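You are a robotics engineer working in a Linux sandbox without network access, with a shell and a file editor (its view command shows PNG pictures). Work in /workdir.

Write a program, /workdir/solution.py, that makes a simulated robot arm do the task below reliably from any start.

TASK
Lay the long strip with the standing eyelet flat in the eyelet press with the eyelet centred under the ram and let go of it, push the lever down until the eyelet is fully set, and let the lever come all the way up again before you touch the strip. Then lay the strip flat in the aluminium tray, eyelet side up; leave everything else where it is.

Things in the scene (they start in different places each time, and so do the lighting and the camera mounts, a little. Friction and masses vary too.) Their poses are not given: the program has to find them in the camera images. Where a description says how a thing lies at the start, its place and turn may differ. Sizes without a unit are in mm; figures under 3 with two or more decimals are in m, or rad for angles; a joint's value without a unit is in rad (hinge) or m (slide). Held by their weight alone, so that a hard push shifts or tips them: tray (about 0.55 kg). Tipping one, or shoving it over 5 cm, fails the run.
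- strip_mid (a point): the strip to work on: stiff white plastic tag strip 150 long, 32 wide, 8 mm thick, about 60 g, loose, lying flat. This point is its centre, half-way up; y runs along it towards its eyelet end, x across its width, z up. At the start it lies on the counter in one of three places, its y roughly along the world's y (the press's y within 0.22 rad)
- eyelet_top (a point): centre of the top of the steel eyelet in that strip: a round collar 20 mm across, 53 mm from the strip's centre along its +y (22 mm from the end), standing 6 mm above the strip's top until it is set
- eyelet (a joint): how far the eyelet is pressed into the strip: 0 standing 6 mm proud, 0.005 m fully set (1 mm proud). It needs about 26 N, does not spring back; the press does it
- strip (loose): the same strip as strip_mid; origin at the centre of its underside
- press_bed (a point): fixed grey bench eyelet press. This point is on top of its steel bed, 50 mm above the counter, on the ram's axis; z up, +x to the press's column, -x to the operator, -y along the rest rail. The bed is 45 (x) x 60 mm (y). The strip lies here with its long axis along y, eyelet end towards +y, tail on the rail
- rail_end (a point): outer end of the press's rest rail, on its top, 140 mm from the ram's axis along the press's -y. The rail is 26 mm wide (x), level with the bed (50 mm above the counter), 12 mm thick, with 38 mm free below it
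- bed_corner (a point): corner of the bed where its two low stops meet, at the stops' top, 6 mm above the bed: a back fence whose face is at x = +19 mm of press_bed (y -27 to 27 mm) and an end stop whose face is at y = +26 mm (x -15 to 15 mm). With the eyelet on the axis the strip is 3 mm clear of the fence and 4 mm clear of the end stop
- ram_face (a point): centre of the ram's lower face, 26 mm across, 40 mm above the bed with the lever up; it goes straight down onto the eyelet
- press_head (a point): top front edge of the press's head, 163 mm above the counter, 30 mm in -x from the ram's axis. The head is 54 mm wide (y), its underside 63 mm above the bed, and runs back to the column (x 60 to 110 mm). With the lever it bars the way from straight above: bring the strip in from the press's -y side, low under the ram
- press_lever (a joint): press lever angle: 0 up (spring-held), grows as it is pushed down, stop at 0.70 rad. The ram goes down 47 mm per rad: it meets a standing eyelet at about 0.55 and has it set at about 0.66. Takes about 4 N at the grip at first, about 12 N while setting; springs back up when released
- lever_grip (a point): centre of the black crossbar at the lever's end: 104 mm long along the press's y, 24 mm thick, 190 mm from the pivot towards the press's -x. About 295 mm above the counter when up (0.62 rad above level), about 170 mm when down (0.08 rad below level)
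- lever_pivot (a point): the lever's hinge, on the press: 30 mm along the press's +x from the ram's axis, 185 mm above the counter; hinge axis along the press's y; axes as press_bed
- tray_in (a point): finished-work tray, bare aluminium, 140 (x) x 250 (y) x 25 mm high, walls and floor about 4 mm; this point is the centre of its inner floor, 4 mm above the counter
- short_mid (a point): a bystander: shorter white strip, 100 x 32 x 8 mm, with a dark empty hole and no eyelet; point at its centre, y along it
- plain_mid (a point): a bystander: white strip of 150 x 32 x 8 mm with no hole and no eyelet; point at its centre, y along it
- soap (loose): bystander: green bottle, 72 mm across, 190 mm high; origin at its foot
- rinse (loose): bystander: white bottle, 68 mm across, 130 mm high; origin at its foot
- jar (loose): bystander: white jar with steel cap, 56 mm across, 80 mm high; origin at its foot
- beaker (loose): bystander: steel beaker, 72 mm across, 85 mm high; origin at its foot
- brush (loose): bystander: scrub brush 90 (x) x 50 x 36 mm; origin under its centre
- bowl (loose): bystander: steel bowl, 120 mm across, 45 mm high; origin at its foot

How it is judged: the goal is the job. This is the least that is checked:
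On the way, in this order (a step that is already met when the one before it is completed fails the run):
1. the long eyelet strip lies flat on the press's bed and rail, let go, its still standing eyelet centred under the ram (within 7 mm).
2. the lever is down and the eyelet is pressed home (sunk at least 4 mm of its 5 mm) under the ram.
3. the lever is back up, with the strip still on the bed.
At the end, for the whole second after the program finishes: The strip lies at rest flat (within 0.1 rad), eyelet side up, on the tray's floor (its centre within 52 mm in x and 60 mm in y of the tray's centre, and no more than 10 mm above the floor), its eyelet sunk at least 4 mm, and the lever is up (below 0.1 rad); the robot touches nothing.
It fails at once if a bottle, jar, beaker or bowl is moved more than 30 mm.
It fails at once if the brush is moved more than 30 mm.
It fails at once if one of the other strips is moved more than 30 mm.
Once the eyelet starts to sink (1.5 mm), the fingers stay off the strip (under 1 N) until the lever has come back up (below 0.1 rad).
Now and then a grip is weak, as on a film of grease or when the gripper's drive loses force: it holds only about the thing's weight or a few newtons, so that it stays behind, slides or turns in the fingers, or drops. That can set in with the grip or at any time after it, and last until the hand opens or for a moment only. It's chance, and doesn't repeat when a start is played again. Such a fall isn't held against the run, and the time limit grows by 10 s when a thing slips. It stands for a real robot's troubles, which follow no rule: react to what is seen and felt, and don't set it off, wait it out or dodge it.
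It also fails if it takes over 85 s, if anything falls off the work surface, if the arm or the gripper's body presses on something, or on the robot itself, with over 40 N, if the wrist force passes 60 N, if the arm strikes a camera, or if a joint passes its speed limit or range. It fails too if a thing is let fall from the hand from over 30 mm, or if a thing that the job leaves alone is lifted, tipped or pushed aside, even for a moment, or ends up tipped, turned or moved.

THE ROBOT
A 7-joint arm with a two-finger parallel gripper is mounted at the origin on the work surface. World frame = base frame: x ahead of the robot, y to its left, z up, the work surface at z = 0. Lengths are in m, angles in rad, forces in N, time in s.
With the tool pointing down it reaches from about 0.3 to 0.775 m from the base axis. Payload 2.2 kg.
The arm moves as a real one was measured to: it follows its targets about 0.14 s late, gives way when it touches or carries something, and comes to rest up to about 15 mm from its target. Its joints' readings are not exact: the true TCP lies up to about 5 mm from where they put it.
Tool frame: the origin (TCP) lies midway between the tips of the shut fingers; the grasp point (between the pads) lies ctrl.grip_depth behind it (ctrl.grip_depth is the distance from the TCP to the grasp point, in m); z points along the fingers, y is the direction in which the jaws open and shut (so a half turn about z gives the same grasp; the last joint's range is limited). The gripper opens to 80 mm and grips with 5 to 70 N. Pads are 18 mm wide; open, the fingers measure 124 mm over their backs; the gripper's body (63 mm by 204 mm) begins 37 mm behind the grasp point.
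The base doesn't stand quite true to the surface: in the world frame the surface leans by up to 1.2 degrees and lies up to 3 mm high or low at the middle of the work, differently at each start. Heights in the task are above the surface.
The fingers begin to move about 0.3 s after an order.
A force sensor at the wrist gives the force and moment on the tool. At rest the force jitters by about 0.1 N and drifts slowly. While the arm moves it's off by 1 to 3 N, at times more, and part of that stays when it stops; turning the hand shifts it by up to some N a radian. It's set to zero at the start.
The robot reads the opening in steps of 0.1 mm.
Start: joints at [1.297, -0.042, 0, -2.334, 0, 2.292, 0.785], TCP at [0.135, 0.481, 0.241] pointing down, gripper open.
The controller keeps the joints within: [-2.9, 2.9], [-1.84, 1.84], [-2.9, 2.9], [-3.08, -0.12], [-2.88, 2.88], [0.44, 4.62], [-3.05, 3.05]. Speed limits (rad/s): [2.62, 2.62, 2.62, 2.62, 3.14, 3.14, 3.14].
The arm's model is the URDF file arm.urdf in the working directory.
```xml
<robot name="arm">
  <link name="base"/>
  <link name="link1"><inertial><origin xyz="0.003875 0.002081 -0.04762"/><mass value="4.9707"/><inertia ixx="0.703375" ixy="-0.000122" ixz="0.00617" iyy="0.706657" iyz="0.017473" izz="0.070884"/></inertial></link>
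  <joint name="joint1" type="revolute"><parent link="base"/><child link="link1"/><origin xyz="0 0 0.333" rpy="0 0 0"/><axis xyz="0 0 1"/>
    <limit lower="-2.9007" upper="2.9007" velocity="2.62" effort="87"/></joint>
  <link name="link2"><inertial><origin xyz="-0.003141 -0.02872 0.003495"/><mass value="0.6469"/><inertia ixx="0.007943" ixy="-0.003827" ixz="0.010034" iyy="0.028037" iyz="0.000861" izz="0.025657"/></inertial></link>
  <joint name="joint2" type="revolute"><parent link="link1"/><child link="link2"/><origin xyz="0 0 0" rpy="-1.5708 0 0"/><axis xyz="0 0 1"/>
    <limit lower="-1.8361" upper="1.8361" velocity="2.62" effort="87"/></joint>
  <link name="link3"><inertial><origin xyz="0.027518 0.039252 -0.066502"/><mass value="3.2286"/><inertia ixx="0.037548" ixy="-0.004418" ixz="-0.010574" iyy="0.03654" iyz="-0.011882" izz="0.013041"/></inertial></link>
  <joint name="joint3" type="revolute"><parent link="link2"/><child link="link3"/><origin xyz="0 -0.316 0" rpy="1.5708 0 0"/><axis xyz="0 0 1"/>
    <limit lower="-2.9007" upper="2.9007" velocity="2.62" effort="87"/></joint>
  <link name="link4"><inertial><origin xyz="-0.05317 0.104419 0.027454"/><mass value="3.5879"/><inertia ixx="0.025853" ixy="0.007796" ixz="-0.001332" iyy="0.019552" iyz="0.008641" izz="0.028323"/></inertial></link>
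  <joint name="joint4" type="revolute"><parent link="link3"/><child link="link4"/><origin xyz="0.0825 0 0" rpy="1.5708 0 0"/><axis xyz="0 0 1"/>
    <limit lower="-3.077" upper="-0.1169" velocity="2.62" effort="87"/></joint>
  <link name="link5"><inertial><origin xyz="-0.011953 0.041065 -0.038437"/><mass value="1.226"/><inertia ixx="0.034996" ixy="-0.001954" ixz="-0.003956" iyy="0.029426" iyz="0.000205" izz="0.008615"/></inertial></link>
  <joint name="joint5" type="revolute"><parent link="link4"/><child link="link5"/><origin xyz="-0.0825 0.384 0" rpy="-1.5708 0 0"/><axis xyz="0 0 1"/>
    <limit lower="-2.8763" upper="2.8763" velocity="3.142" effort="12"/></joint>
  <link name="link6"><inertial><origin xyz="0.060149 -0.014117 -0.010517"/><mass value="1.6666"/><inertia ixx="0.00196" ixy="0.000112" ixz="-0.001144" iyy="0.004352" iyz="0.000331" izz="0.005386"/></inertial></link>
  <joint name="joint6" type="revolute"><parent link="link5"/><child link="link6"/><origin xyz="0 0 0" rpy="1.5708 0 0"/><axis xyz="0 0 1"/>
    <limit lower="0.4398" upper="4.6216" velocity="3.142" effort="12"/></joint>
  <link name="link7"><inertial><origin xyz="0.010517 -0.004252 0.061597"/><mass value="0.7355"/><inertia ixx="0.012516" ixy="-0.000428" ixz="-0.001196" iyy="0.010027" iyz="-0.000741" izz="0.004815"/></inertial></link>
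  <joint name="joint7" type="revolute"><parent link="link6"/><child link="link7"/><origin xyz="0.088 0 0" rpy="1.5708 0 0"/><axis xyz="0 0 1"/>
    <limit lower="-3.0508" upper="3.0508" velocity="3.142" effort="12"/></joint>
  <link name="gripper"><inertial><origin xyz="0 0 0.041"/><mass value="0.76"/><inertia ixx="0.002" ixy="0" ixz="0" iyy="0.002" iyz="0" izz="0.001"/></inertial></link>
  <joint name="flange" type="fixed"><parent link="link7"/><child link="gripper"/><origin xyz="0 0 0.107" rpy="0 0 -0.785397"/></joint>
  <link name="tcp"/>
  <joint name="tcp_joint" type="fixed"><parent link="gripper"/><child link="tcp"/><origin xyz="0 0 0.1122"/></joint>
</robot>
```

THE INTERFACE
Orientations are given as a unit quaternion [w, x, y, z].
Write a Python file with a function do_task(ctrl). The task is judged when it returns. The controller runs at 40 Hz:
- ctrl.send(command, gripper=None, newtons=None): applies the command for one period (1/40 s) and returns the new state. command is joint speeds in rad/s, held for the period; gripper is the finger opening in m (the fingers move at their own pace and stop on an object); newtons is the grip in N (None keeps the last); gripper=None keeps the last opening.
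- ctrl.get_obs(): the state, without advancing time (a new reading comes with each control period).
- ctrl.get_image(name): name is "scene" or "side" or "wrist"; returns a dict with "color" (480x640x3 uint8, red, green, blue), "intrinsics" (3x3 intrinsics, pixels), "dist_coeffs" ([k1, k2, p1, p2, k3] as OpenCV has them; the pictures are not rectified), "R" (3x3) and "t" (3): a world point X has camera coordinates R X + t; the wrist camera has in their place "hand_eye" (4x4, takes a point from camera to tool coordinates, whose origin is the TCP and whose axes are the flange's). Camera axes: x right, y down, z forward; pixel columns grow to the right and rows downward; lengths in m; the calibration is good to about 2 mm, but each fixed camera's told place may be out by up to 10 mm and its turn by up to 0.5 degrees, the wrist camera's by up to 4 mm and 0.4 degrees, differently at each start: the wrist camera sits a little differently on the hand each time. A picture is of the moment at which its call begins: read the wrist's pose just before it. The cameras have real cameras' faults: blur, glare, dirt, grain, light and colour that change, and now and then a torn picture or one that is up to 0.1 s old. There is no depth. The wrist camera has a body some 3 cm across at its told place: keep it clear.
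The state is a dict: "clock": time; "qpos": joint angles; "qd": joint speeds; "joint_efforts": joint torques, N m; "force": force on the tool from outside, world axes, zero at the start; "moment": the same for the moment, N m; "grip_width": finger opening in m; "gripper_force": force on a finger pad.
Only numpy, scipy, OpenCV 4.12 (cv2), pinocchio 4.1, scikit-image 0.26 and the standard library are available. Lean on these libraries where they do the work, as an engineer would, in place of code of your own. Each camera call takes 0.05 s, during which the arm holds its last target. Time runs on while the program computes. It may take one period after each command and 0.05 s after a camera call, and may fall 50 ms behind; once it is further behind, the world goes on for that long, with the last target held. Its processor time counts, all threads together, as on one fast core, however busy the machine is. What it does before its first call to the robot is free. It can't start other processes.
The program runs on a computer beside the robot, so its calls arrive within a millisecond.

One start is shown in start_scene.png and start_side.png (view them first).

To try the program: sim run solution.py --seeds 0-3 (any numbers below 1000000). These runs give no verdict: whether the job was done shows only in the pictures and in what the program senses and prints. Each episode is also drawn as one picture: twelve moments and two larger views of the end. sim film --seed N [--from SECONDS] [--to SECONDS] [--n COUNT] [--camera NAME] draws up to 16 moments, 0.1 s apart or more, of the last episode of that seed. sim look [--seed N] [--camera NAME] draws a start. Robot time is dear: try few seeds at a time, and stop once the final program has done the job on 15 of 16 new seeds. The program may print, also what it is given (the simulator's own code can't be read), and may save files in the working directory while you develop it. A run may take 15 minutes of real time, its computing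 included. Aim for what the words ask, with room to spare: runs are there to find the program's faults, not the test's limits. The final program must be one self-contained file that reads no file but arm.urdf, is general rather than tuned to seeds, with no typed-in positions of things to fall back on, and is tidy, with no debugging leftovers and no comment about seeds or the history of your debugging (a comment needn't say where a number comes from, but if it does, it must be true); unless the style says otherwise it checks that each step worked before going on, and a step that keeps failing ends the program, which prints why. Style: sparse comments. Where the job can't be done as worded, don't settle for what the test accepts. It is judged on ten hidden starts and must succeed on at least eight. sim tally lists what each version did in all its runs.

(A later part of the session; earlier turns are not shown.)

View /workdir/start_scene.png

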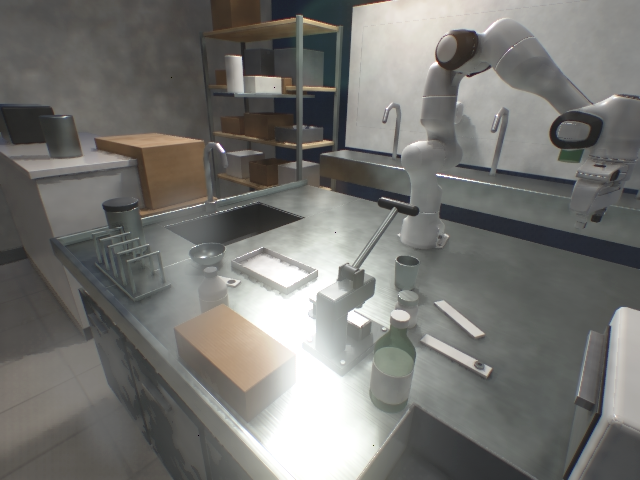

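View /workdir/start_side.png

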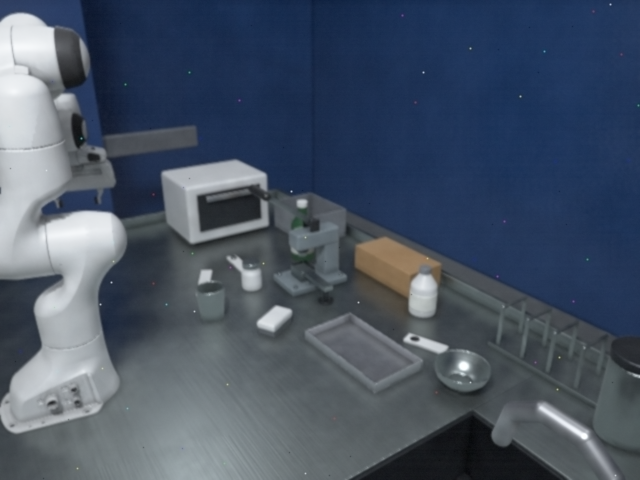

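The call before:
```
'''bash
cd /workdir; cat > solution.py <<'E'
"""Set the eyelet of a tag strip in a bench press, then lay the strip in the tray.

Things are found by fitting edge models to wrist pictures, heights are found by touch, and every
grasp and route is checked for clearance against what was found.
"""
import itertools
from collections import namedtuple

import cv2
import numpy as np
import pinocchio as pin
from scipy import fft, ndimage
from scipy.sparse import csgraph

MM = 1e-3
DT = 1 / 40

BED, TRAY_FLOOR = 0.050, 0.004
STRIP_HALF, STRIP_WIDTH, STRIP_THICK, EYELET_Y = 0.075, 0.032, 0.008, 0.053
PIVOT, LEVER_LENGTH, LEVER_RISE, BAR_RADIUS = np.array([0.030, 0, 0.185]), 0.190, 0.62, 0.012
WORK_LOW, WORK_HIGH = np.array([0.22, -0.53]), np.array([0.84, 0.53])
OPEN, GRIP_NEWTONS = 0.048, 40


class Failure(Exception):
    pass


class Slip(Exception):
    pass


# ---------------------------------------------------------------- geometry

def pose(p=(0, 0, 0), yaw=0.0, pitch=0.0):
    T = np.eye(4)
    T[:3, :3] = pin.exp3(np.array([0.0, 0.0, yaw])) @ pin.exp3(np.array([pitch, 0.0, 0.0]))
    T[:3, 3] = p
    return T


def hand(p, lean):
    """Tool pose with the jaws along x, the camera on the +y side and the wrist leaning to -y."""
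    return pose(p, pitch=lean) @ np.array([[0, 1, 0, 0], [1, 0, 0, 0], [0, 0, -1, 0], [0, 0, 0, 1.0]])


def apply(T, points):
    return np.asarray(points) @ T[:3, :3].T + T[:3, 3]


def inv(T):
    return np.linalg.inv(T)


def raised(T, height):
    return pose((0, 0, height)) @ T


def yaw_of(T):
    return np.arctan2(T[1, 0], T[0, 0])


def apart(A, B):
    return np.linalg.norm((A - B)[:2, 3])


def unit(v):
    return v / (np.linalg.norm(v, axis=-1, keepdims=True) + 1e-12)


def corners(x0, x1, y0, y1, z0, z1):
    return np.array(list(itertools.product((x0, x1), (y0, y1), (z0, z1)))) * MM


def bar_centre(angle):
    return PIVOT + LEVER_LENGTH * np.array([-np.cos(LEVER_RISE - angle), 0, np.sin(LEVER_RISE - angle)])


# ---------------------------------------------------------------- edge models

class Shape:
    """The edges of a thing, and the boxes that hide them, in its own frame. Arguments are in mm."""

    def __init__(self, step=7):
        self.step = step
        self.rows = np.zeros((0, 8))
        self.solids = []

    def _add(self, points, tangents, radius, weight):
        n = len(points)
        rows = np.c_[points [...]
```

    prior = T if prior is None else prior
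    stiffness = np.maximum(spread, 1e-6) ** -2.0
    for reach in reaches:
        matched = match_edges(shape, T, views, reach)
        if matched is None:
            break
        points, weights, pull, offset, sure = matched
        pull = pull @ T[:3, :3]
        J = np.c_[pull, np.cross(apply(inv(T), points), pull)]
        back, step = pin.log6(inv(T) @ prior).vector, np.zeros(6)
        for scale in (reach, reach / 2, reach / 3, reach / 4):
            w = 0.25 * weights * sure / (1 + ((offset - J @ step) / scale) ** 2) ** 2
            step = np.linalg.solve(J.T @ (J * w[:, None]) + np.diag(stiffness), J.T @ (w * offset) + stiffness * back)
        T = T @ pin.exp6(step).homogeneous
    return T


def support(shape, T, views):
    """How well the pictures bear out a model's visible edges, from 0 to nearly 1."""
    matched = match_edges(shape, T, views, 4)
    if matched is None:
        return 0.0
    _, weights, _, offset, sure = matched
    return float(weights @ (sure * np.exp(-(offset / 2) ** 2)) / (weights.sum() + 0.3 * shape.rows[:, 7].sum()))


def ranked(shape, guesses, views, spread, reaches=(7, 4, 3), prior=None):
    fits = [fit(shape, T, views, spread, reaches, prior) for T in guesses]
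    return sorted(((support(shape, T, views), T) for T in fits), key=lambda found: -found[0])


def refine(shape, T, views, spread, shift=0.005):
    """The best fit from a ring of starts around T, with its support."""
    guesses = [T @ pose((x, y, 0)) for x in (0, -shift, shift) for y in (0, -shift, shift)]
    return ranked(shape, guesses, views, spread, (12, 7, 4, 3), T)[0]


def calibrate(views, hand_eye):
    """The camera's true seat on the hand, from where the fingers appear."""
    for view in views:
        view.place(hand_eye)
    fingers, spread = finger_shape(views[0].opening), [3 * MM] * 3 + [0.004, 0, 0.004]
    guesses = [pose(np.array(p) * MM) for p in itertools.product((-3, 0, 3), (-3, 0, 3), (-2, 2))]
    rough = ranked(fingers, guesses, views[::2], spread, (10, 5), pose())[0][1]
    return inv(fit(fingers, rough, views, spread, (5, 4, 3), pose())) @ hand_eye


class EdgeMaps:
    """Edge directions of several views, laid on level planes over the workspace, to search for things in."""
    CELL, CORNER, SIZE = 0.003, WORK_LOW - 0.11, (432, 270)

    def __init__(self, views):
        self.views, self.planes = views, {}

    def hide(self, T, points):
        self.planes.clear()
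        for view in self.views:
            view.hide(T, points)

    def plane(self, z):
        if z not in self.planes:
            grid = np.array([[self.CELL, 0, self.CORNER[0]], [0, self.CELL, self.CORNER[1]], [0, 0, z], [0, 0, 1]])
            total, count = np.zeros(self.SIZE, np.complex64), np.zeros(self.SIZE, np.float32)
            for view in self.views:
                H = view.K @ inv(view.camera)[:3] @ grid
                grey, valid = (cv2.warpPerspective(a, H, self.SIZE[::-1], flags=cv2.INTER_LINEAR | cv2.WARP_INVERSE_MAP)
                               for a in (view.grey, view.valid))
                valid, tone = cv2.erode(valid, None), np.log(grey + view.floor)
                gx, gy = (cv2.Sobel(tone, -1, 1 - k, k, scale=1 / 8) for k in (0, 1))
                total += (gx + 1j * gy) ** 2 * (valid / (gx * gx + gy * gy + (2 * EDGE) ** 2))
                count += valid
            field = (total / (count + 0.7)).view(np.float32).reshape(*self.SIZE, 2)
            field = cv2.GaussianBlur(field, (0, 0), 0.7) - cv2.blur(field, (11, 11))
            self.planes[z] = fft.fft2(field.view(np.complex64)[..., 0])
        return self.planes[z]

    def search(self, shape, levels, yaws, count, base=0.0):
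        """The best placements of a model standing at height base, judged by its level edges at the given heights."""
        points, tangents, weights = shape.outline(np.array([0, -0.05, 0.6]))
        layers = [(base + z, (np.abs(points[:, 2] - z) < 0.006) & (np.abs(tangents[:, 2]) < 0.1)) for z in levels]
        scores = []
        for yaw in yaws:
            cells = np.rint(apply(pose(yaw=yaw), points) / self.CELL).astype(int)
            phase = -weights * np.exp(2j * (np.arctan2(tangents[:, 1], tangents[:, 0]) + yaw))
            spectrum = 0
            for z, k in layers:
                template = np.zeros(self.SIZE, np.complex64)
                np.add.at(template, (cells[k, 1], cells[k, 0]), phase[k])
                spectrum = spectrum + self.plane(z) * fft.fft2(template).conj()
            scores.append(fft.ifft2(spectrum).real)
        best, turn = np.max(scores, 0), np.argmax(scores, 0)
        rows, cols = np.nonzero(best == ndimage.maximum_filter(best, 9))
        xy = self.CORNER + self.CELL * np.c_[cols, rows]
        inside = np.all((xy > WORK_LOW) & (xy < WORK_HIGH), 1)
        order = [k for k in np.argsort(-best[rows, cols]) if inside[k]][:count]
        return [pose([*xy[k], base], yaws[turn[rows[k], cols[k]]]) for k in order]


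# ---------------------------------------------------------------- finding things

STANDS = [0.01, 0.01, 0.006, 0.015, 0.015, 0.05]
ALL_ROUND = np.arange(-1.56, 1.56, 0.08)


def contrast_on_strip(T, y, views):
    a, r = np.meshgrid(np.arange(12) * np.pi / 6, np.array([3, 5, 8, 10]) * MM)
    disc = apply(T, np.c_[(r * np.cos(a)).ravel(), y + (r * np.sin(a)).ravel(), np.full(a.size, 0.011)])
    spots = [(view, view.project(disc)[0]) for view in views]
    values = [np.linalg.norm(view.sample(view.gradient, uv), axis=-1).mean() for view, uv in spots if view.sees(uv).all()]
    return sorted(values)[(len(values) - 1) // 2] if values else 0.0


def long_strips(maps, bases=(0.0,), spread=STANDS):
    """Each long strip in view, y towards its more marked end, and how much that end stands out; the most marked first."""
    guesses = [T for base in bases for T in maps.search(LONG_STRIP, [STRIP_THICK], ALL_ROUND, 8, base)]
    strips = []
    for score, T in ranked(LONG_STRIP, guesses, maps.views, spread):
        if score < 0.4 or min(support(end, T, maps.views) for end in STRIP_ENDS) < 0.55 * score:
            continue
        if all(apart(T, other) > 0.03 or abs(T[:2, 0] @ (T - other)[:2, 3]) > 0.025 for _, other in strips) \
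                and all(apart(T, other) > 0.09 or abs(T[:2, 0] @ (T - other)[:2, 3]) > 0.015 for _, other in strips):
            tail, *middle, head = (contrast_on_strip(T, y, maps.views) for y in (-EYELET_Y, -0.02, 0.02, EYELET_Y))
            mark = score * max(head, tail) / (max(*middle, min(head, tail)) + 0.005)
            strips.append((mark, T if head > tail else T @ pose(yaw=np.pi)))
    return sorted(strips, key=lambda found: -found[0])


def hide_press(maps, press):
    bar, ball = bar_centre(0), corners(-9, 9, -9, 9, -9, 9)
    for part in (corners(-30, 110, -27, 27, 113, 190), corners(60, 110, -27, 27, 21, 113),
                 bar + corners(-14, 14, -55, 55, -5, 5), np.vstack([bar + ball, PIVOT + ball])):
        maps.hide(press, part)


def find_things(views):
    """Find each thing in turn, blanking it out of the pictures so that it isn't taken for the next."""
    maps, found = EdgeMaps(views), {}

    def find(name, shape, levels, yaws, count, least, radius=0.0):
        guesses = [T for T in maps.search(shape, levels, yaws, count)
                   if all(apart(T, found[other]) > 0.9 * (radius + VESSELS[other].radius) for other in VESSELS if other in found)]
        fits = ranked(shape, guesses, views, STANDS)
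        if not fits or fits[0][0] < least:
            raise Failure(f"can't find the {name}")
        found[name] = fits[0][1]
        return found[name]

    press = find("press", PRESS, (0.023, 0.05, 0.162, 0.295), np.arange(-0.54, 0.55, 0.06), 3, 0.3)
    hide_press(maps, press)
    maps.hide(press, corners(-65, 115, -62, 62, 0, 21))
    maps.hide(press, corners(-16, 16, -144, 0, 20, 50))
    strips = long_strips(maps)
    if not strips or strips[0][0] < 1.5:
        raise Failure("can't find the strip with the eyelet")
    found["strip"] = strips[0][1]
    maps.hide(found["strip"], corners(-19, 19, -78, 78, 0, 8))
    maps.hide(find("plain strip", LONG_STRIP, [STRIP_THICK], ALL_ROUND, 4, 0.3), corners(-19, 19, -78, 78, 0, 8))
    tray = find("tray", TRAY, [0.025], np.arange(-0.7, 0.71, 0.05), 3, 0.25)
    found["tray"] = refine(TRAY, tray, views, STANDS, 0.008)[1]
    maps.hide(found["tray"], corners(-76, 76, -131, 131, 0, 25))
    maps.hide(find("brush", BRUSH, [0.034], ALL_ROUND[::2], 4, 0.3), corners(-48, 48, -28, 28, 0, 36))
    maps.hide(find("short strip", SHORT_STRIP, [STRIP_THICK], ALL_ROUND, 4, 0.3), corners(-19, 19, -53, 53, 0, 8))
    for name, (shape, radius, height) in VESSELS.items():
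        T = find(name, shape, [height], [0.0], 16, 0.15, radius)
        profile = (radius + 3 * MM, 0), (radius + 3 * MM, min(height, 0.12)), (0.02, height)
        maps.hide(T, [(r * np.cos(a), r * np.sin(a), z) for a in np.arange(12) * np.pi / 6 for r, z in profile])
    return found


# ---------------------------------------------------------------- the arm

class Kinematics:
    LOW = np.array([-2.9, -1.84, -2.9, -3.08, -2.88, 0.44, -3.05]) + 0.1
    HIGH = np.array([2.9, 1.84, 2.9, -0.12, 2.88, 4.62, 3.05]) - 0.1

    def __init__(self):
        self.model = pin.buildModelFromUrdf("arm.urdf")
        self.data = self.model.createData()
        self.tcp, self.flange = self.model.getFrameId("tcp"), self.model.getFrameId("gripper")

    def fk(self, q):
        pin.framesForwardKinematics(self.model, self.data, q)
        return self.data.oMf[self.tcp].homogeneous

    def jacobian(self, q, frame):
        return pin.computeFrameJacobian(self.model, self.data, q, frame, pin.LOCAL_WORLD_ALIGNED)

    def ik(self, goal, q):
        """The solution near q with the same joint 3, which swivels the elbow. None if there is none."""
        q, free = q.copy(), [0, 1, 3, 4, 5, 6]
        for _ in range(30):
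            T = self.fk(q)
            error = np.concatenate([goal[:3, 3] - T[:3, 3], pin.log3(goal[:3, :3] @ T[:3, :3].T)])
            if np.abs(error).max() < 2e-6:
                return q if np.all((q > self.LOW) & (q < self.HIGH)) else None
            J = self.jacobian(q, self.tcp)[:, free]
            step = J.T @ np.linalg.solve(J @ J.T + 1e-6 * np.eye(6), error)
            q[free] += step / max(1, 2 * np.abs(step).max())
        return None

    def solve(self, goal, swivel=0.0):
        bearing = np.arctan2(goal[1, 3], goal[0, 3])
        wrist = (bearing - yaw_of(goal) + 1.25 * np.pi) % (2 * np.pi) - np.pi
        return self.ik(goal, np.array([bearing - 0.8 * swivel, 0.3, swivel, -2.1, 0, 2.4, wrist]))

    def straight(self, q, *goals):
        """Joint path from q along straight lines through the goals."""
        path = [q]
        for goal in goals:
            start = self.fk(path[-1])
            turn = pin.log3(goal[:3, :3] @ start[:3, :3].T)
            n = int(np.linalg.norm((goal - start)[:3, 3]) / 0.01 + np.linalg.norm(turn) / 0.1) + 1
            for u in np.arange(1, n + 1) / n:
                T = start + u * (goal - start)
                T[:3, :3] = pin.exp3(u * turn) @ start[:3, :3]
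                path.append(self.ik(T, path[-1]))
                if path[-1] is None:
                    raise Failure("a move is out of the arm's reach")
        return path

    def trajectory(self, path, speed, ramp):
        """One set of joints per period: a steady pace along the path, with its ends and corners rounded off."""
        path = np.array(path)
        tips = np.array([self.fk(q)[:3, 3] for q in path])
        spans = np.maximum(np.linalg.norm(np.diff(tips, axis=0), axis=1) / speed, np.abs(np.diff(path, axis=0)).max(1) / 1.3)
        times = np.r_[0, np.cumsum(spans + 1e-6)]
        kernel = np.hanning(round(ramp / DT) + 2)[1:-1]
        clock = np.arange(1 - len(kernel), int(times[-1] / DT) + len(kernel) + 1) * DT
        return np.array([np.convolve(np.interp(clock, times, joint), kernel / kernel.sum(), "valid") for joint in path.T]).T


class Arm(Kinematics):
    """Follows joint paths closely by offsetting the arm's own soft servo, whose gains and friction were measured."""
    JOINT_STIFFNESS, TOOL_STIFFNESS = np.diag([40.0, 30, 50, 25, 35, 25, 10]), np.diag([400.0] * 3 + [15] * 3)
    JOINT_DAMPING, TOOL_DAMPING = np.diag([4.0, 6, 5, 5, 3, 2, 1]), np.diag([37.0] * 3 + [2] * 3)
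    FRICTION = np.array([0.7, 1.45, 0.7, 0.85, 1.07, 0.49, 0.39])

    def __init__(self, ctrl):
        super().__init__()
        self.ctrl, self.obs = ctrl, ctrl.get_obs()
        self.target = self.obs["qpos"].copy()
        self.recent = [self.target.copy()] * 3
        self.integral = np.zeros(7)
        self.opening, self.newtons, self.holding = 0.08, GRIP_NEWTONS, False

    @property
    def q(self):
        return self.recent[-1]

    @property
    def aim(self):
        return self.fk(self.q)

    @property
    def tool(self):
        return self.fk(self.obs["qpos"])

    def step(self, q):
        older, old, _ = self.recent = self.recent[1:] + [q]
        speed, last_speed, error = (q - old) / DT, (old - older) / DT, older - self.obs["qpos"]
        J = self.jacobian(q, self.flange)
        torque = (pin.rnea(self.model, self.data, q, speed, (speed - last_speed) / DT).copy()
                  - pin.computeGeneralizedGravity(self.model, self.data, q)
                  + (self.JOINT_DAMPING + J.T @ self.TOOL_DAMPING @ J) @ (speed + 0.7 * (last_speed - self.obs["qd"]))
                  + 0.8 * self.FRICTION * np.tanh((speed + 12 * error) / 0.03))
        self.integral = np.clip(self.integral + 8 * DT * error, -0.04, 0.04)
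        offset = np.linalg.solve(self.JOINT_STIFFNESS + J.T @ self.TOOL_STIFFNESS @ J, torque)
        command = np.clip((old + offset + 2 * error + self.integral - self.target) / DT, -2.2, 2.2)
        self.obs = self.ctrl.send(command, gripper=self.opening, newtons=self.newtons)
        self.target += command * DT

    def wait(self, seconds):
        for _ in range(round(seconds / DT)):
            self.step(self.q)

    def lost_hold(self):
        return self.holding and abs(self.obs["grip_width"] - STRIP_WIDTH) > 0.006

    def follow(self, path, speed, ramp=0.3, limit=20.0):
        """Stops early if the strip leaves the fingers, and backs off if the hand runs into something."""
        plan, rest = self.trajectory(path, speed, ramp), self.obs["force"]
        k, rate = 0.0, 1.0
        while k < len(plan) - 1 and rate > 0:
            rate = rate - 0.1 if self.lost_hold() or rate < 1 else 1.0
            k = min(k + max(rate, 0), len(plan) - 1)
            self.step(np.array([np.interp(k, np.arange(len(plan)), joint) for joint in plan.T]))
            if np.linalg.norm(self.obs["force"] - rest) > limit:
                for q in self.trajectory(plan[max(0, int(k) - 12):int(k) + 1][::-1], 0.2, 0.1):
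                    self.step(q)
                raise Failure("ran into something")
        if rate < 1 or self.lost_hold():
            raise Slip("the strip left the fingers")

    def move(self, *goals, speed=0.15, limit=20.0):
        self.follow(self.straight(self.q, *goals), speed, limit=limit)

    def push(self, goals, speed, newtons):
        """Creep along the goals until the upward force has grown by newtons. Returns whether it did."""
        forces = []
        for _ in range(4):
            self.step(self.q)
            forces.append(self.obs["force"][2])
        rest = np.mean(forces[1:])
        for q in self.trajectory(self.straight(self.q, *goals), speed, 0.15):
            self.step(q)
            forces.append(self.obs["force"][2])
            if min(forces[-2:]) - rest > newtons:
                return True
        return False

    def touch_down(self, depth):
        """Go down to contact, at most by depth. Returns the tool's pose at contact, or None."""
        if not self.push([raised(self.aim, -depth)], 0.018, 3.5):
            return None
        return raised(self.aim, self.tool[2, 3] - self.aim[2, 3])

    def fingers(self, opening):
        """Set the opening and wait until the fingers have stopped."""
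        self.opening, self.holding = opening, False
        self.wait(0.35)
        for _ in range(50):
            width = self.obs["grip_width"]
            self.wait(2 * DT)
            if abs(self.obs["grip_width"] - width) < 0.3 * MM or abs(self.obs["grip_width"] - opening) < 1.5 * MM:
                break


# ---------------------------------------------------------------- clearance and routes

Grasp = namedtuple("Grasp", "lean offset")
SWIVELS = (0.0, 0.5, -0.5, 1.0, -1.0)
ROOMY, TIGHT = 0.016, 0.004
HOVER = 0.06


def tool_on_strip(grasp):
    """The fingertips' lower corners end 1 mm over the strip's underside, offset towards its tail."""
    return hand((0, -grasp.offset, MM + 0.009 * abs(np.sin(grasp.lean))), grasp.lean)


def moved(T, balls):
    return np.c_[apply(T, balls[:, :3]), balls[:, 3]]


# The robot and the strip as balls (x, y, z, radius). The fingers' are undersized, as they are placed more exactly.
LINK_BALLS = {joint: np.array(balls) * MM for joint, balls in {
    4: [(0, 0, 0, 85), (-82, 60, 0, 70)],
    5: [(0, 0, -260, 62), (0, 8, -210, 62), (0, 35, -160, 55), (0, 68, -115, 48), (0, 82, -60, 48), (0, 80, 0, 58)],
    6: [(0, 0, 0, 58), (45, 8, 5, 58), (88, 35, 0, 55), (88, -15, 0, 52)],
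    7: [(0, 0, 80, 50), (42, 42, 82, 36)]}.items()}
HAND_BALLS = np.array(
    [(x, y, z, 12) for x in (-19.5, 19.5) for y in np.linspace(-92, 92, 11) for z in (-58, -79, -100)]
    + [(66, 11, -92, 22), (45, 11, -100, 18)]
    + [(0, side * (OPEN / MM / 2 + y), z, r) for side in (-1, 1) for y, z, r in ((7, -8, 2), (13, -25, 5), (15, -40, 8))]) * MM
STRIP_BALLS = np.array([(x, y, 6, 6) for x in (-11, 11) for y in np.linspace(-70, 70, 8)]) * MM


class Planner:
    def __init__(self, arm, things):
        self.arm = arm
        press, bar = things["press"], bar_centre(0)
        boxes = [(press, b) for b in (
            (-65, 115, -62, 62, 0, 27), (-30, 110, -27, 27, 113, 163), (60, 110, -27, 27, 0, 113), (14, 44, -26, 26, 163, 200),
            (-13, 13, -13, 13, 90, 113), (-23, 26, -30, 32, 0, 56), (-13, 13, -140, -30, 0, 50))]
        boxes += [(things["tray"], b) for b in (
            (-70, -66, -125, 125, 0, 25), (66, 70, -125, 125, 0, 25), (-70, 70, -125, -121, 0, 25), (-70, 70, 121, 125, 0, 25))]
        boxes += [(things["brush"], (-45, 45, -25, 25, 0, 36)), (things["plain strip"], (-16, 16, -75, 75, 0, 8)),
                  (things["short strip"], (-16, 16, -50, 50, 0, 8))]
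        spans = np.array([b for _, b in boxes]).reshape(-1, 3, 2) * MM
        self.box_frames = np.array([inv(T @ pose(span.mean(1))) for (T, _), span in zip(boxes, spans)])
        self.box_halves = (spans[:, :, 1] - spans[:, :, 0])[:, None] / 2
        self.posts = np.array([[*things[name][:3, 3], v.radius, v.height] for name, v in VESSELS.items()])[:, None]
        self.bars = [(*apply(press, [bar - [0, 0.04, 0], bar + [0, 0.04, 0]]), BAR_RADIUS), (*apply(press, [PIVOT, bar]), 0.008)]
        self.tray = things["tray"]

    def vessel_gaps(self, p):
        d = np.stack([np.linalg.norm(p[:, :2] - self.posts[..., :2], axis=2) - self.posts[..., 3],
                      p[:, 2] - self.posts[..., 2] - self.posts[..., 4]], 2)
        return (np.linalg.norm(np.maximum(d, 0), axis=2) + np.minimum(d.max(2), 0)).min(0)

    def gap(self, balls):
        """The least distance from the balls to a thing, or to the edge of the surveyed counter."""
        p = balls[:, :3]
        d = np.abs(p @ self.box_frames[:, :3, :3].transpose(0, 2, 1) + self.box_frames[:, None, :3, 3]) - self.box_halves
        gaps = [(np.linalg.norm(np.maximum(d, 0), axis=2) + np.minimum(d.max(2), 0)).min(0), self.vessel_gaps(p),
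                np.maximum(WORK_HIGH[1] + 0.01 - np.abs(p[:, 1]), p[:, 2] - 0.22), np.maximum(0.79 - p[:, 0], p[:, 2] - 0.11)]
        for a, b, r in self.bars:
            t = np.clip((p - a) @ (b - a) / ((b - a) @ (b - a)), 0, 1)
            gaps.append(np.linalg.norm(p - a - t[:, None] * (b - a), axis=1) - r)
        return (np.min(gaps, 0) - balls[:, 3]).min()

    def clearance(self, q, held=None):
        """held is the strip's pose in the hand. It must miss the vessels even if it swings down."""
        T = self.arm.fk(q)
        balls = [moved(self.arm.data.oMi[joint].homogeneous, b) for joint, b in LINK_BALLS.items()] + [moved(T, HAND_BALLS)]
        if held is None:
            return self.gap(np.vstack(balls))
        length = STRIP_HALF + abs(inv(held)[1, 3])
        hanging = T[:3, 3] - np.outer([0.3, 0.6, 0.9], [0, 0, length])
        return min(self.gap(np.vstack(balls + [moved(T @ held, STRIP_BALLS)])), self.vessel_gaps(hanging).min() - 0.012)

    def stance(self, poses, enough=ROOMY + 0.01):
        """The elbow swivel that gives a run of tool poses the most clearance: (clearance, joints at the first pose)."""
        best = -np.inf, None
        bound = min(self.gap(moved(T, HAND_BALLS)) for T in poses)
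        for swivel in SWIVELS if bound > 0 else ():
            qs = [self.arm.solve(T, swivel) for T in poses]
            if all(q is not None for q in qs):
                room = min(self.clearance(q) for q in qs)
                if room > best[0] + 2 * MM:
                    best = room, qs[0]
                if room >= min(bound - MM, enough):
                    break
        return best

    def over(self, strip, grasp):
        """Stance for coming straight down on a strip."""
        T = strip @ tool_on_strip(grasp)
        return self.stance([raised(T, HOVER), raised(T, HOVER / 2), T])

    def free_spots(self, near, yaw):
        """Empty places for the strip on the counter, the nearest first."""
        spots = [pose((x, y, near[2, 3] if near[2, 3] < 0.02 else 0), yaw)
                 for x in np.arange(0.32, 0.68, 0.025) for y in np.arange(-0.40, 0.42, 0.025)]
        for spot in sorted(spots, key=lambda T: apart(T, near)):
            in_tray = np.all(np.abs(apply(inv(self.tray), spot[:3, 3])[:2]) < [0.07, 0.125])
            if not in_tray and self.gap(moved(spot, STRIP_BALLS)) > 0.02:
                yield spot

    def route(self, start, goal, held=None):
        """A clear joint path, by a lazy search over a roadmap of places near both ends and over the counter."""
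        arm, ends = self.arm, (start, goal)
        tips = [arm.fk(q) for q in ends]
        rooms = [self.clearance(q, held) for q in ends]
        lowest = min(tips[0][2, 3], tips[1][2, 3], 0.06) - 3 * MM

        def clear(q, margin):
            p = arm.fk(q)[:3, 3]
            need = min(margin, *(room - 2 * MM + 0.15 * np.linalg.norm(p - T[:3, 3]) for room, T in zip(rooms, tips)))
            return p[2] > lowest and self.clearance(q, held) > need

        def passable(a, b, margin):
            n = int(np.abs(a - b).max() / 0.03) + 2
            return all(clear(a + (b - a) * k / n, margin) for k in sorted(range(1, n), key=lambda k: -(k & -k)))

        if passable(start, goal, 0.03):
            return [start, goal]
        nodes = [arm.ik(pose(shift) @ T, q) for q, T in zip(ends, tips) for shift in
                 [(x, y, z) for x, y in ((0, 0), (0, 0.06), (0, -0.06), (-0.06, 0), (0.05, 0)) for z in (0.02, 0.08, 0.15, 0.24)]]
        for p in itertools.product((0.33, 0.45, 0.57, 0.68), np.arange(-0.24, 0.37, 0.12), (0.16, 0.26, 0.37)):
            T = tips[1].copy()
            T[:3, 3] = p
            nodes.append(arm.solve(T, (start[2] + goal[2]) / 2))
        for margin in (0.03, 0.015):
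            qs = np.array([start, goal] + [q for q in nodes if q is not None and clear(q, margin)])
            points = np.array([arm.fk(q)[:3, 3] for q in qs])
            length = np.linalg.norm(points[:, None] - points, axis=2)
            cost = np.maximum(length, 0.35 * np.abs(qs[:, None] - qs).max(2)) + 0.02
            cost[length > 0.33] = 0
            checked = set()
            for _ in range(150):
                _, before = csgraph.dijkstra(cost, indices=1, return_predecessors=True)
                chain = [0]
                while before[chain[-1]] >= 0:
                    chain.append(before[chain[-1]])
                if chain[-1] != 1:
                    break
                for a, b in zip(chain, chain[1:]):
                    if (a, b) not in checked and not passable(qs[a], qs[b], margin):
                        cost[a, b] = cost[b, a] = 0
                        break
                    checked.add((a, b))
                else:
                    return list(qs[chain])
        raise Failure("no clear route")

    def travel(self, goal, held=None, lead=()):
        """Go to the joints goal, by way of the tool poses lead, slowly enough that rounded corners stay clear."""
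        arm = self.arm
        path = arm.straight(arm.q, *lead)
        legs = self.route(path[-1], goal, held)
        need = min(0.012, *(self.clearance(q, held) - 3 * MM for q in path + legs))
        for speed in (0.55 if held is None else 0.45, 0.3, 0.15):
            if all(self.clearance(q, held) > need for q in arm.trajectory(path + legs, speed, 0.45)[::2]):
                break
        arm.follow(path + legs, speed, 0.45)


# ---------------------------------------------------------------- the job

SURVEY = [((0.42, 0.37, 0.40), 0.31), ((0.59, 0.27, 0.40), 0.31), ((0.39, 0.12, 0.41), 0.31),
          ((0.58, 0.00, 0.42), 0.36), ((0.45, -0.16, 0.40), 0.36), ((0.56, -0.36, 0.38), 0.25)]
PRESS_GRASPS = [Grasp(lean, offset * MM) for lean, offsets in (
    (0.55, (22, 30)), (0.45, (32, 40, 50)), (0.35, (42, 50, 60)), (0.25, (54, 60)), (0.18, (62,))) for offset in offsets]
ANY_GRASPS = [Grasp(lean, offset * MM) for offset in (0, 20, -20, 40, -40, 60, -60) for lean in (0.2, 0, 0.4, -0.2, -0.4)]
ON_BED = pose((-0.5 * MM, -EYELET_Y - 0.5 * MM, BED))
ENTRY = pose((0, -0.062, 0.011))
CENTRED = 0.004
TRIES = 4


class Job:
    def __init__(self, ctrl):
        self.ctrl, self.arm = ctrl, Arm(ctrl)
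        self.hand_eye = self.things = self.plan = self.press = self.strip = self.held = None
        self.strip_shape = STANDING
        self.left_pickup = False

    def say(self, text):
        print(f"{self.arm.obs['clock']:5.1f} s  {text}")

    def look(self):
        self.arm.wait(0.15)
        tool, opening = self.arm.tool, self.arm.obs["grip_width"]
        pictures = [self.ctrl.get_image("wrist") for _ in range(2)]
        self.arm.obs = self.ctrl.get_obs()
        if self.hand_eye is None:
            self.hand_eye = pictures[0]["hand_eye"]
        return View(pictures, tool, opening).mount(self.hand_eye)

    def survey(self):
        views = []
        for p, lean in SURVEY:
            self.arm.follow([self.arm.q, self.arm.solve(hand(p, lean))], 0.55, 0.45)
            views.append(self.look())
        self.hand_eye = calibrate(views, self.hand_eye)
        self.things = find_things([view.mount(self.hand_eye) for view in views])
        self.press, self.strip = self.things["press"], self.things["strip"]
        self.plan = Planner(self.arm, self.things)
        self.say(f"found the press at {self.press[:2, 3].round(3)}, the strip at {self.strip[:2, 3].round(3)}"
                 f" and the tray at {self.things['tray'][:2, 3].round(3)}")

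    # -- choosing grasps

    def on_press(self, strip):
        x, y, z = apply(inv(self.press), strip[:3, 3])
        return abs(x) < 0.03 and -0.15 < y < 0 and z > 0.035

    def press_poses(self, grasp, strip=None):
        """Tool poses at the press, from outside in: high over the rail, low over it, and with the strip in place."""
        strip = self.press @ ON_BED if strip is None else strip
        tool = tool_on_strip(grasp)
        return [strip @ pose((0, -0.062, 0.075)) @ tool, strip @ ENTRY @ tool, raised(strip @ tool, 0.01), strip @ tool]

    def tray_place(self, grasp):
        best = -np.inf, None, None
        for x, y in ((0, 0), (-0.02, 0), (0.02, 0), (0, -0.02), (0, 0.02), (-0.02, -0.02), (-0.02, 0.02)):
            strip = self.things["tray"] @ pose((x, y, TRAY_FLOOR))
            room, q = self.plan.over(strip, grasp)
            if room > best[0] + 2 * MM:
                best = room, q, strip
            if room > ROOMY:
                break
        return best

    def room_at_pickup(self, grasp):
        if self.on_press(self.strip):
            return self.plan.stance(self.press_poses(grasp, self.strip))
        return self.plan.over(self.strip, grasp)

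    @staticmethod
    def best_grasp(rooms):
        """Clearance first; among roomy grasps, the one nearest the strip's middle."""
        return max(rooms, key=lambda grasp: min(rooms[grasp], ROOMY) - 0.04 * abs(grasp.offset))

    def grasp_for_press(self):
        """The grasp to load the press with, and whether the strip can be had with it where it lies."""
        there = {grasp: self.plan.stance(self.press_poses(grasp))[0] for grasp in PRESS_GRASPS}
        both = {grasp: min(room, self.room_at_pickup(grasp)[0]) for grasp, room in there.items()}
        ideal, direct = self.best_grasp(there), self.best_grasp(both)
        if there[ideal] < TIGHT:
            raise Failure("no room for the hand at the press")
        return (direct, True) if both[direct] >= min(0.012, there[ideal] - 2 * MM) else (ideal, False)

    def free_spot(self, near, grasps):
        for spot in self.plan.free_spots(near, yaw_of(self.press)):
            if all(self.plan.over(spot, grasp)[0] >= ROOMY for grasp in grasps):
                return spot
        raise Failure("no free place on the counter")

    # -- measuring

    def measure_press(self, grasp):
        """Fit the press from close by, with the arm much as it will be when loading, so that its errors cancel."""
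        high, low, *_ = poses = self.press_poses(grasp)
        swivel = self.plan.stance(poses)[1][2]
        options = [self.arm.solve(self.press @ pose(shift) @ inv(self.press) @ high, swivel)
                   for shift in ((0.04, 0.01, 0.05), (0.02, 0, 0.04), (-0.03, -0.02, 0.04), (0, 0, 0))]
        self.plan.travel(max((q for q in options if q is not None), key=lambda q: min(self.plan.clearance(q), 0.025)))
        views = [self.look()]
        self.press = refine(PRESS, self.press, views, [0.006, 0.006, 0.004, 0.01, 0.01, 0.02])[1]
        self.plan.travel(self.arm.solve(self.press @ ON_BED @ pose((0, -0.035, 0.05)) @ tool_on_strip(grasp), swivel))
        views.append(self.look())
        score, self.press = refine(PRESS, self.press, views, [0.004, 0.004, 0.004, 0.01, 0.01, 0.02], 0.003)
        if score < 0.25:
            raise Failure("can't make out the press from close by")

    def sight_strip(self, view):
        """Update the pose of the strip where it lies. Returns whether it is there."""
        if self.on_press(self.strip):
            view.hide(self.press, corners(-30, 110, -27, 27, 113, 163))
            view.hide(self.press, corners(-14, 14, -14, 14, 90, 113))
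        score, strip = refine(self.strip_shape, self.strip, [view], [0.006, 0.006, 0.002, 0.005, 0.005, 0.05])
        if score > 0.3:
            self.strip = strip
        return score > 0.3

    def check_hold(self):
        """Update the strip's pose in the hand. Raises Slip if it has gone, turned or slid."""
        view = self.look()
        expected = view.tool @ self.held
        guesses = [expected @ pose((0, y, 0)) for y in (0, -0.003, 0.003)]
        spread = [0.001, 0.003, 0.0007, 0.015, 0.003, 0.01]
        score, strip = ranked(self.strip_shape, guesses, [view], spread, (12, 7, 4, 3), expected)[0]
        change = pin.log6(inv(expected) @ strip).vector
        if self.arm.lost_hold() or score < 0.3 or abs(change[1]) > 0.006 or abs(change[3]) > 0.05:
            raise Slip("the strip has moved in the fingers")
        self.held = inv(view.tool) @ strip
        return view

    def eyelet_offset(self):
        """Look at the strip on the bed. Returns its eyelet's distance from the ram's axis."""
        view = self.look()
        if not self.sight_strip(view):
            raise Slip("the strip isn't on the bed")
        view.mount(self.hand_eye).hide(self.strip, corners(-18, 18, -77, 77, 0, 8))
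        press = fit(PRESS, self.press, [view], [0.001, 0.001, 0.0005, 0.002, 0.002, 0.004], (6, 4, 3))
        return apply(inv(press) @ self.strip, [0, EYELET_Y, 0])[:2]

    # -- handling the strip

    def pick(self, grasp):
        arm, tool = self.arm, tool_on_strip(grasp)
        room, q = self.room_at_pickup(grasp)
        if room < TIGHT:
            raise Failure("no room for the hand at the strip")
        on_press = self.on_press(self.strip)
        approach = pose((0, -0.035, 0.05)) if on_press else pose((0, 0, HOVER))
        arm.opening, arm.newtons, self.left_pickup = OPEN, GRIP_NEWTONS, False
        self.plan.travel(arm.ik(self.strip @ approach @ tool, q))
        if not self.sight_strip(self.look()):
            raise Slip("the strip isn't where it was")
        if abs(arm.obs["grip_width"] - OPEN) > 3 * MM:
            arm.fingers(OPEN)
        if on_press:
            arm.move(raised(self.strip @ tool, 0.015), self.strip @ tool, speed=0.1)
        else:
            arm.move(raised(self.strip @ tool, 0.025), raised(self.strip @ tool, 0.004))
            contact = arm.touch_down(0.014)
            if contact is None:
                raise Failure("felt no surface under the strip")
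            self.strip = raised(self.strip, contact[2, 3] + MM - (self.strip @ tool)[2, 3])
            arm.move(self.strip @ tool)
        arm.fingers(0.0)
        arm.holding, self.held = True, inv(arm.tool) @ self.strip
        self.held[1, 3] = inv(tool)[1, 3]
        if arm.lost_hold():
            raise Slip("the fingers missed the strip")
        if on_press:
            arm.move(raised(arm.aim, 0.009), self.strip @ ENTRY @ tool, speed=0.1)
        else:
            arm.move(raised(arm.aim, 0.025), speed=0.1)
        self.check_hold()

    def carry(self, goal, swivel):
        q = self.arm.solve(goal, swivel)
        if q is None:
            raise Failure("a move is out of the arm's reach")
        self.left_pickup = True
        self.plan.travel(q, self.held, [raised(self.arm.aim, 0.025)])

    def put(self, strip, by_way_of=(), speed=0.12):
        """Lower the held strip to the given pose until it lands, and let go."""
        arm, tool = self.arm, strip @ inv(self.held)
        arm.move(*by_way_of, raised(tool, 0.005), speed=speed)
        contact = arm.touch_down(0.013)
        arm.move(tool if contact is None else contact)
        self.strip = arm.tool @ self.held
        arm.fingers(OPEN)
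        self.held = None

    def put_on_counter(self, strip, grasp):
        self.carry(raised(strip @ inv(self.held), HOVER), self.plan.over(strip, grasp)[1][2])
        self.check_hold()
        self.put(strip)
        self.arm.move(raised(self.arm.aim, HOVER), speed=0.2)

    def move_into_the_open(self, next_grasp):
        rooms = {grasp: self.room_at_pickup(grasp)[0] for grasp in ANY_GRASPS}
        grasp = self.best_grasp(rooms)
        spot = self.free_spot(self.strip, [next_grasp, grasp])
        self.say(f"no room to take the strip as the press needs it; moving it to {spot[:2, 3].round(3)}")
        self.pick(grasp)
        self.put_on_counter(spot, grasp)

    def load(self):
        grasp, direct = self.grasp_for_press()
        if self.press is self.things["press"]:
            self.measure_press(grasp)
        if not direct:
            self.move_into_the_open(grasp)
        self.pick(grasp)
        if not self.on_press(self.strip):
            high, *_ = poses = self.press_poses(grasp)
            self.carry(high, self.plan.stance(poses)[1][2])
            self.check_hold()
            self.arm.move(self.press @ ON_BED @ ENTRY @ inv(self.held))
            self.strip, self.left_pickup = self.press @ ON_BED, False
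            self.check_hold()
        goal = self.press @ ON_BED
        self.put(goal, [raised(goal @ pose((-MM, -0.004, 0)) @ inv(self.held), 0.009)], 0.1)
        self.leave_press()
        offset = self.eyelet_offset()
        self.say(f"strip on the bed, eyelet {(offset / MM).round(1)} mm from the ram's axis")
        return np.linalg.norm(offset) < CENTRED

    def leave_press(self):
        up = raised(self.arm.aim, 0.015)
        self.arm.move(up, pose(self.press[:3, :3] @ [0, -0.035, 0.035]) @ up, speed=0.15)

    def unload(self):
        grasps = PRESS_GRASPS if self.on_press(self.strip) else ANY_GRASPS
        grasp = self.best_grasp({g: min(self.room_at_pickup(g)[0], self.tray_place(g)[0]) for g in grasps})
        room, _, place = self.tray_place(grasp)
        if room < TIGHT:
            raise Failure("no room for the hand at the tray")
        self.pick(grasp)
        self.put_on_counter(place, grasp)
        if not self.sight_strip(self.look()):
            raise Slip("the strip isn't in the tray")
        x, y, z = apply(inv(self.things["tray"]), self.strip[:3, 3])
        self.say(f"strip in the tray, {(np.array([x, y]) / MM).round()} mm from its centre")
        return abs(x) < 0.04 and abs(y) < 0.04 and z < 0.014

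    # -- the lever

    def sight_lever(self):
        """The press's frame as fitted to the raised lever alone, or None if the lever isn't up."""
        score, press = refine(LEVER, self.press, [self.look()], [0.005, 0.005, 0.005, 0, 0, 0.005], 0.004)
        return press if score > 0.25 and abs((press - self.press)[2, 3]) < 0.012 else None

    def pull_lever(self):
        arm, press = self.arm, self.press

        def on_bar(angle, height=0.0):
            return press @ hand(bar_centre(angle) + [0, 0, BAR_RADIUS + height], 0)

        room, q = self.plan.stance([on_bar(0, 0.04)])
        if q is None:
            raise Failure("can't reach the lever")
        self.plan.travel(q)
        press = self.sight_lever()
        if press is None:
            raise Failure("can't see the lever")
        arm.fingers(0.0)
        arm.move(*(on_bar(a) for a in np.linspace(0, 0.5, 6)), speed=0.13)
        arm.push([on_bar(a) for a in np.linspace(0.55, 0.8, 6)], 0.035, 17.0)
        arm.wait(0.25)
        newtons = arm.obs["force"][2]
        height = apply(inv(press), arm.tool[:3, 3])[2] - BAR_RADIUS - PIVOT[2]
        angle = LEVER_RISE - np.arcsin(height / LEVER_LENGTH)
        arm.move(*(on_bar(a) for a in np.linspace(0.6, 0, 7)), on_bar(0, 0.04), speed=0.18, limit=40.0)
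        arm.opening = OPEN
        self.say(f"lever pushed to {angle:.3f} rad with {newtons:.0f} N")
        if self.sight_lever() is None:
            raise Failure("the lever didn't come back up")
        return angle > 0.63 and newtons > 15

    # -- after a slip

    def recover(self):
        raise Failure("recovery")

    def attempt(self, step, what):
        for _ in range(TRIES):
            try:
                if step():
                    return
            except Slip as slip:
                self.say(str(slip))
                self.recover()
        raise Failure(f"couldn't {what} in {TRIES} tries")

    def run(self):
        self.survey()
        self.attempt(self.load, "centre the strip in the press")
        self.attempt(self.pull_lever, "push the lever home")
        self.strip_shape = PRESSED
        self.attempt(self.unload, "lay the strip in the tray")
        self.say("done")


def do_task(ctrl):
    cv2.setNumThreads(1)
    job = Job(ctrl)
    try:
        job.run()
    except Failure as failure:
        job.say(f"stopped: {failure}")
E
cat > dev/hook.py <<'E'


import pickle as _pk, time as _tm, traceback as _tb
_views, _log, _fits = [], [], []
_look, _step, _ranked = Job.look, Arm.step, ranked
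_vi = View.__init__
def _init(self, pictures, tool, opening):
    _vi(self, pictures, tool, opening); self.idx = len(_views)
    p = dict(pictures[0]); p['color'] = cv2.addWeighted(pictures[0]['color'], .5, pictures[-1]['color'], .5, 0); p['T'] = tool; p['w'] = opening; p['clock']=_log[-1][0]; _views.append(p)
View.__init__ = _init
def _s(self, q):
    _step(self, q); o = self.obs
    _log.append(np.r_[o['clock'], q, o['qpos'], o['force'], o['moment'], o['grip_width'], o['gripper_force']])
Arm.step = _s
def ranked(shape, guesses, views, spread, reaches=(7, 4, 3), prior=None):
    r = _ranked(shape, guesses, views, spread, reaches, prior)
    n = [k for k, v in globals().items() if v is shape]
    if len(_views) > 6 and n and r:
        _fits.append((n[0], [v.idx for v in views], r[0]))
        if prior is not None: print('        fit', n[0], [v.idx for v in views], round(r[0][0], 2), (pin.log6(inv(prior) @ r[0][1]).vector * 1e3).round(1))
    return r
_pick = Job.pick
def _p(self, g):
    self.say(f'pick {g} room {self.room_at_pickup(g)[0]*1e3:.0f}'); _pick(self, g); self.say(f'  picked w={self.arm.obs["grip_width"]*1e3:.1f}')
Job.pick = _p
def do_task(ctrl):
    cv2.setNumThreads(1); np.set_printoptions(suppress=True, linewidth=200)
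    job = Job(ctrl); tag = None
    try:
        job.run()
    except Failure as failure:
        job.say(f"stopped: {failure}"); print(_tb.format_exc()[-900:])
    except Exception:
        print(_tb.format_exc())
    finally:
        tag = int(_views[0]['color'][::40, ::40].sum())
        print('tag', tag, 'steps', round(len(_log) / 40, 1))
        _pk.dump(dict(views=_views, log=np.array(_log), fits=_fits, H=job.hand_eye, things=job.things, press=job.press), open(f'dev/data/r_{tag}.pkl', 'wb'))
E
cat > dev/run.sh <<'E'
#!/bin/bash
cd /workdir; cat solution.py dev/hook.py > dev/try.py
sim run dev/try.py --seeds $1 | tee dev/last.txt
python3 - <<'P'
import re,os
for s,t in re.findall(r'seed (\d+): (?:(?!\nseed).)*?tag (\d+)',open('dev/last.txt').read(),re.S):
    if os.path.exists(f'dev/data/r_{t}.pkl'): os.rename(f'dev/data/r_{t}.pkl',f'dev/data/r{s}.pkl')
P
E
chmod +x dev/run.sh
cat > dev/t5.py <<'E'
from util import *
sys.path.insert(0,'.')
from solution import *
from armsim import Fake
for k in range(12):
    sh,_=pickle.load(open(f'dev/data/s{k}.pkl','rb'));H=sh[2]['hand_eye'];t0=time.time()
    vs=[View([s],s['T'],s['w']) for s in sh[3:]];H=calibrate(vs,H);vs=[v.mount(H) for v in vs]
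    try:f=find_things(vs)
    except Failure as e: print(k,e);continue
    t1=time.time();j=Job(Fake());j.things=f;j.press=f['press'];j.strip=f['strip'];j.plan=Planner(j.arm,f)
    g,d=j.grasp_for_press();t2=time.time();rp,qp=j.plan.stance(j.press_poses(g))
    print(k,'%.1f %.2f'%(t1-t0,t2-t1),g,d,'press %.0f sw %.1f'%(rp*1e3,qp[2]),'pick %.0f'%(j.room_at_pickup(g)[0]*1e3),'tray %.0f'%(j.tray_place(g)[0]*1e3),'jar',f['jar'][:2,3]*1e3,'bowl',f['bowl'][:2,3]*1e3)
    if not d:
        rooms={a:j.room_at_pickup(a)[0] for a in ANY_GRASPS};a=j.best_grasp(rooms);s=j.free_spot(j.strip,[g,a]);print('   stage',a,rooms[a],j.strip[:2,3]*1e3,s[:2,3]*1e3,time.time()-t2);j.strip=s
    t=time.time();q0=j.room_at_pickup(g)[1];r=j.plan.route(q0,qp,inv(tool_on_strip(g)));print('   route %.2f'%(time.time()-t),[(j.arm.fk(q)[:3,3]*1e3).round().tolist() for q in r],len(j.arm.trajectory(r,.45,.45))/40)
E
OMP_NUM_THREADS=1 python3 dev/t5.py
```

```text
0 1.2 0.05 Grasp(lean=0.18, offset=0.062) True press 11 sw 1.0 pick 26 tray 23 jar [479.3  37.6] bowl [ 646.1 -449. ]
   route 0.06 [[540.0, -252.0, 62.0], [570.0, -120.0, 160.0], [568.0, -43.0, 128.0]] 1.25
1 1.1 0.04 Grasp(lean=0.55, offset=0.022) False press 19 sw 0.0 pick -inf tray 12 jar [433.2 229.2] bowl [ 667.4 -409.9]
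   stage Grasp(lean=0.2, offset=0.0) 0.029757517588474027 [518.3 349.4] [520. 400.] 0.0884246826171875
   route 0.13 [[524.0, 378.0, 67.0], [524.0, 318.0, 147.0], [570.0, 240.0, 260.0], [577.0, -72.0, 278.0], [577.0, -12.0, 128.0]] 2.05
2 1.0 0.05 Grasp(lean=0.55, offset=0.022) False press 19 sw 0.0 pick -inf tray -7 jar [458.4 155.6] bowl [ 821.1 -416.5]
   stage Grasp(lean=-0.2, offset=-0.04) 0.019767072815434193 [630.2 280.9] [595. 375.] 0.16474604606628418
   route 0.12 [[591.0, 353.0, 70.0], [591.0, 353.0, 220.0], [570.0, 120.0, 370.0], [604.0, -108.0, 209.0], [604.0, -48.0, 129.0]] 2.25
3 1.0 0.05 Grasp(lean=0.55, offset=0.022) False press 18 sw 0.0 pick -inf tray -14 jar [580.1 227.2] bowl [ 782.7 -248.4]
   stage Grasp(lean=0.2, offset=0.0) 0.02814342026332419 [461.  189.1] [420. 275.] 0.13996005058288574
   route 0.26 [[421.0, 253.0, 66.0], [361.0, 253.0, 146.0], [330.0, 120.0, 260.0], [450.0, -120.0, 260.0], [662.0, -59.0, 127.0]] 2.3
4 1.0 0.05 Grasp(lean=0.55, offset=0.022) True press 19 sw 0.0 pick 21 tray 8 jar [ 489.  -308.2] bowl [ 623.2 -452.3]
   route 0.19 [[555.0, 367.0, 69.0], [495.0, 367.0, 149.0], [570.0, 240.0, 260.0], [570.0, -0.0, 370.0], [580.0, -184.0, 212.0], [580.0, -124.0, 132.0]] 2.45
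5 1.0 0.09 Grasp(lean=0.55, offset=0.022) False press 19 sw 0.0 pick -17 tray 12 jar [479.8 122. ] bowl [669.7 392.9]
   stage Grasp(lean=0.2, offset=0.0) 0.0640129305568914 [529.  264.9] [520. 300.] 0.11828994750976562
   route 0.22 [[518.0, 278.0, 70.0], [518.0, 338.0, 150.0], [680.0, 120.0, 260.0], [678.0, -125.0, 277.0], [628.0, -185.0, 207.0], [628.0, -125.0, 127.0]] 2.35
Traceback (most recent call last):
  File "/workdir/dev/t5.py", line 11, in <module>
    g,d=j.grasp_for_press();t2=time.time();rp,qp=j.plan.stance(j.press_poses(g))
        ~~~~~~~~~~~~~~~~~^^
  File "/workdir/solution.py", line 858, in grasp_for_press
    raise Failure("no room for the hand at the press")
solution.Failure: no room for the hand at the press
```

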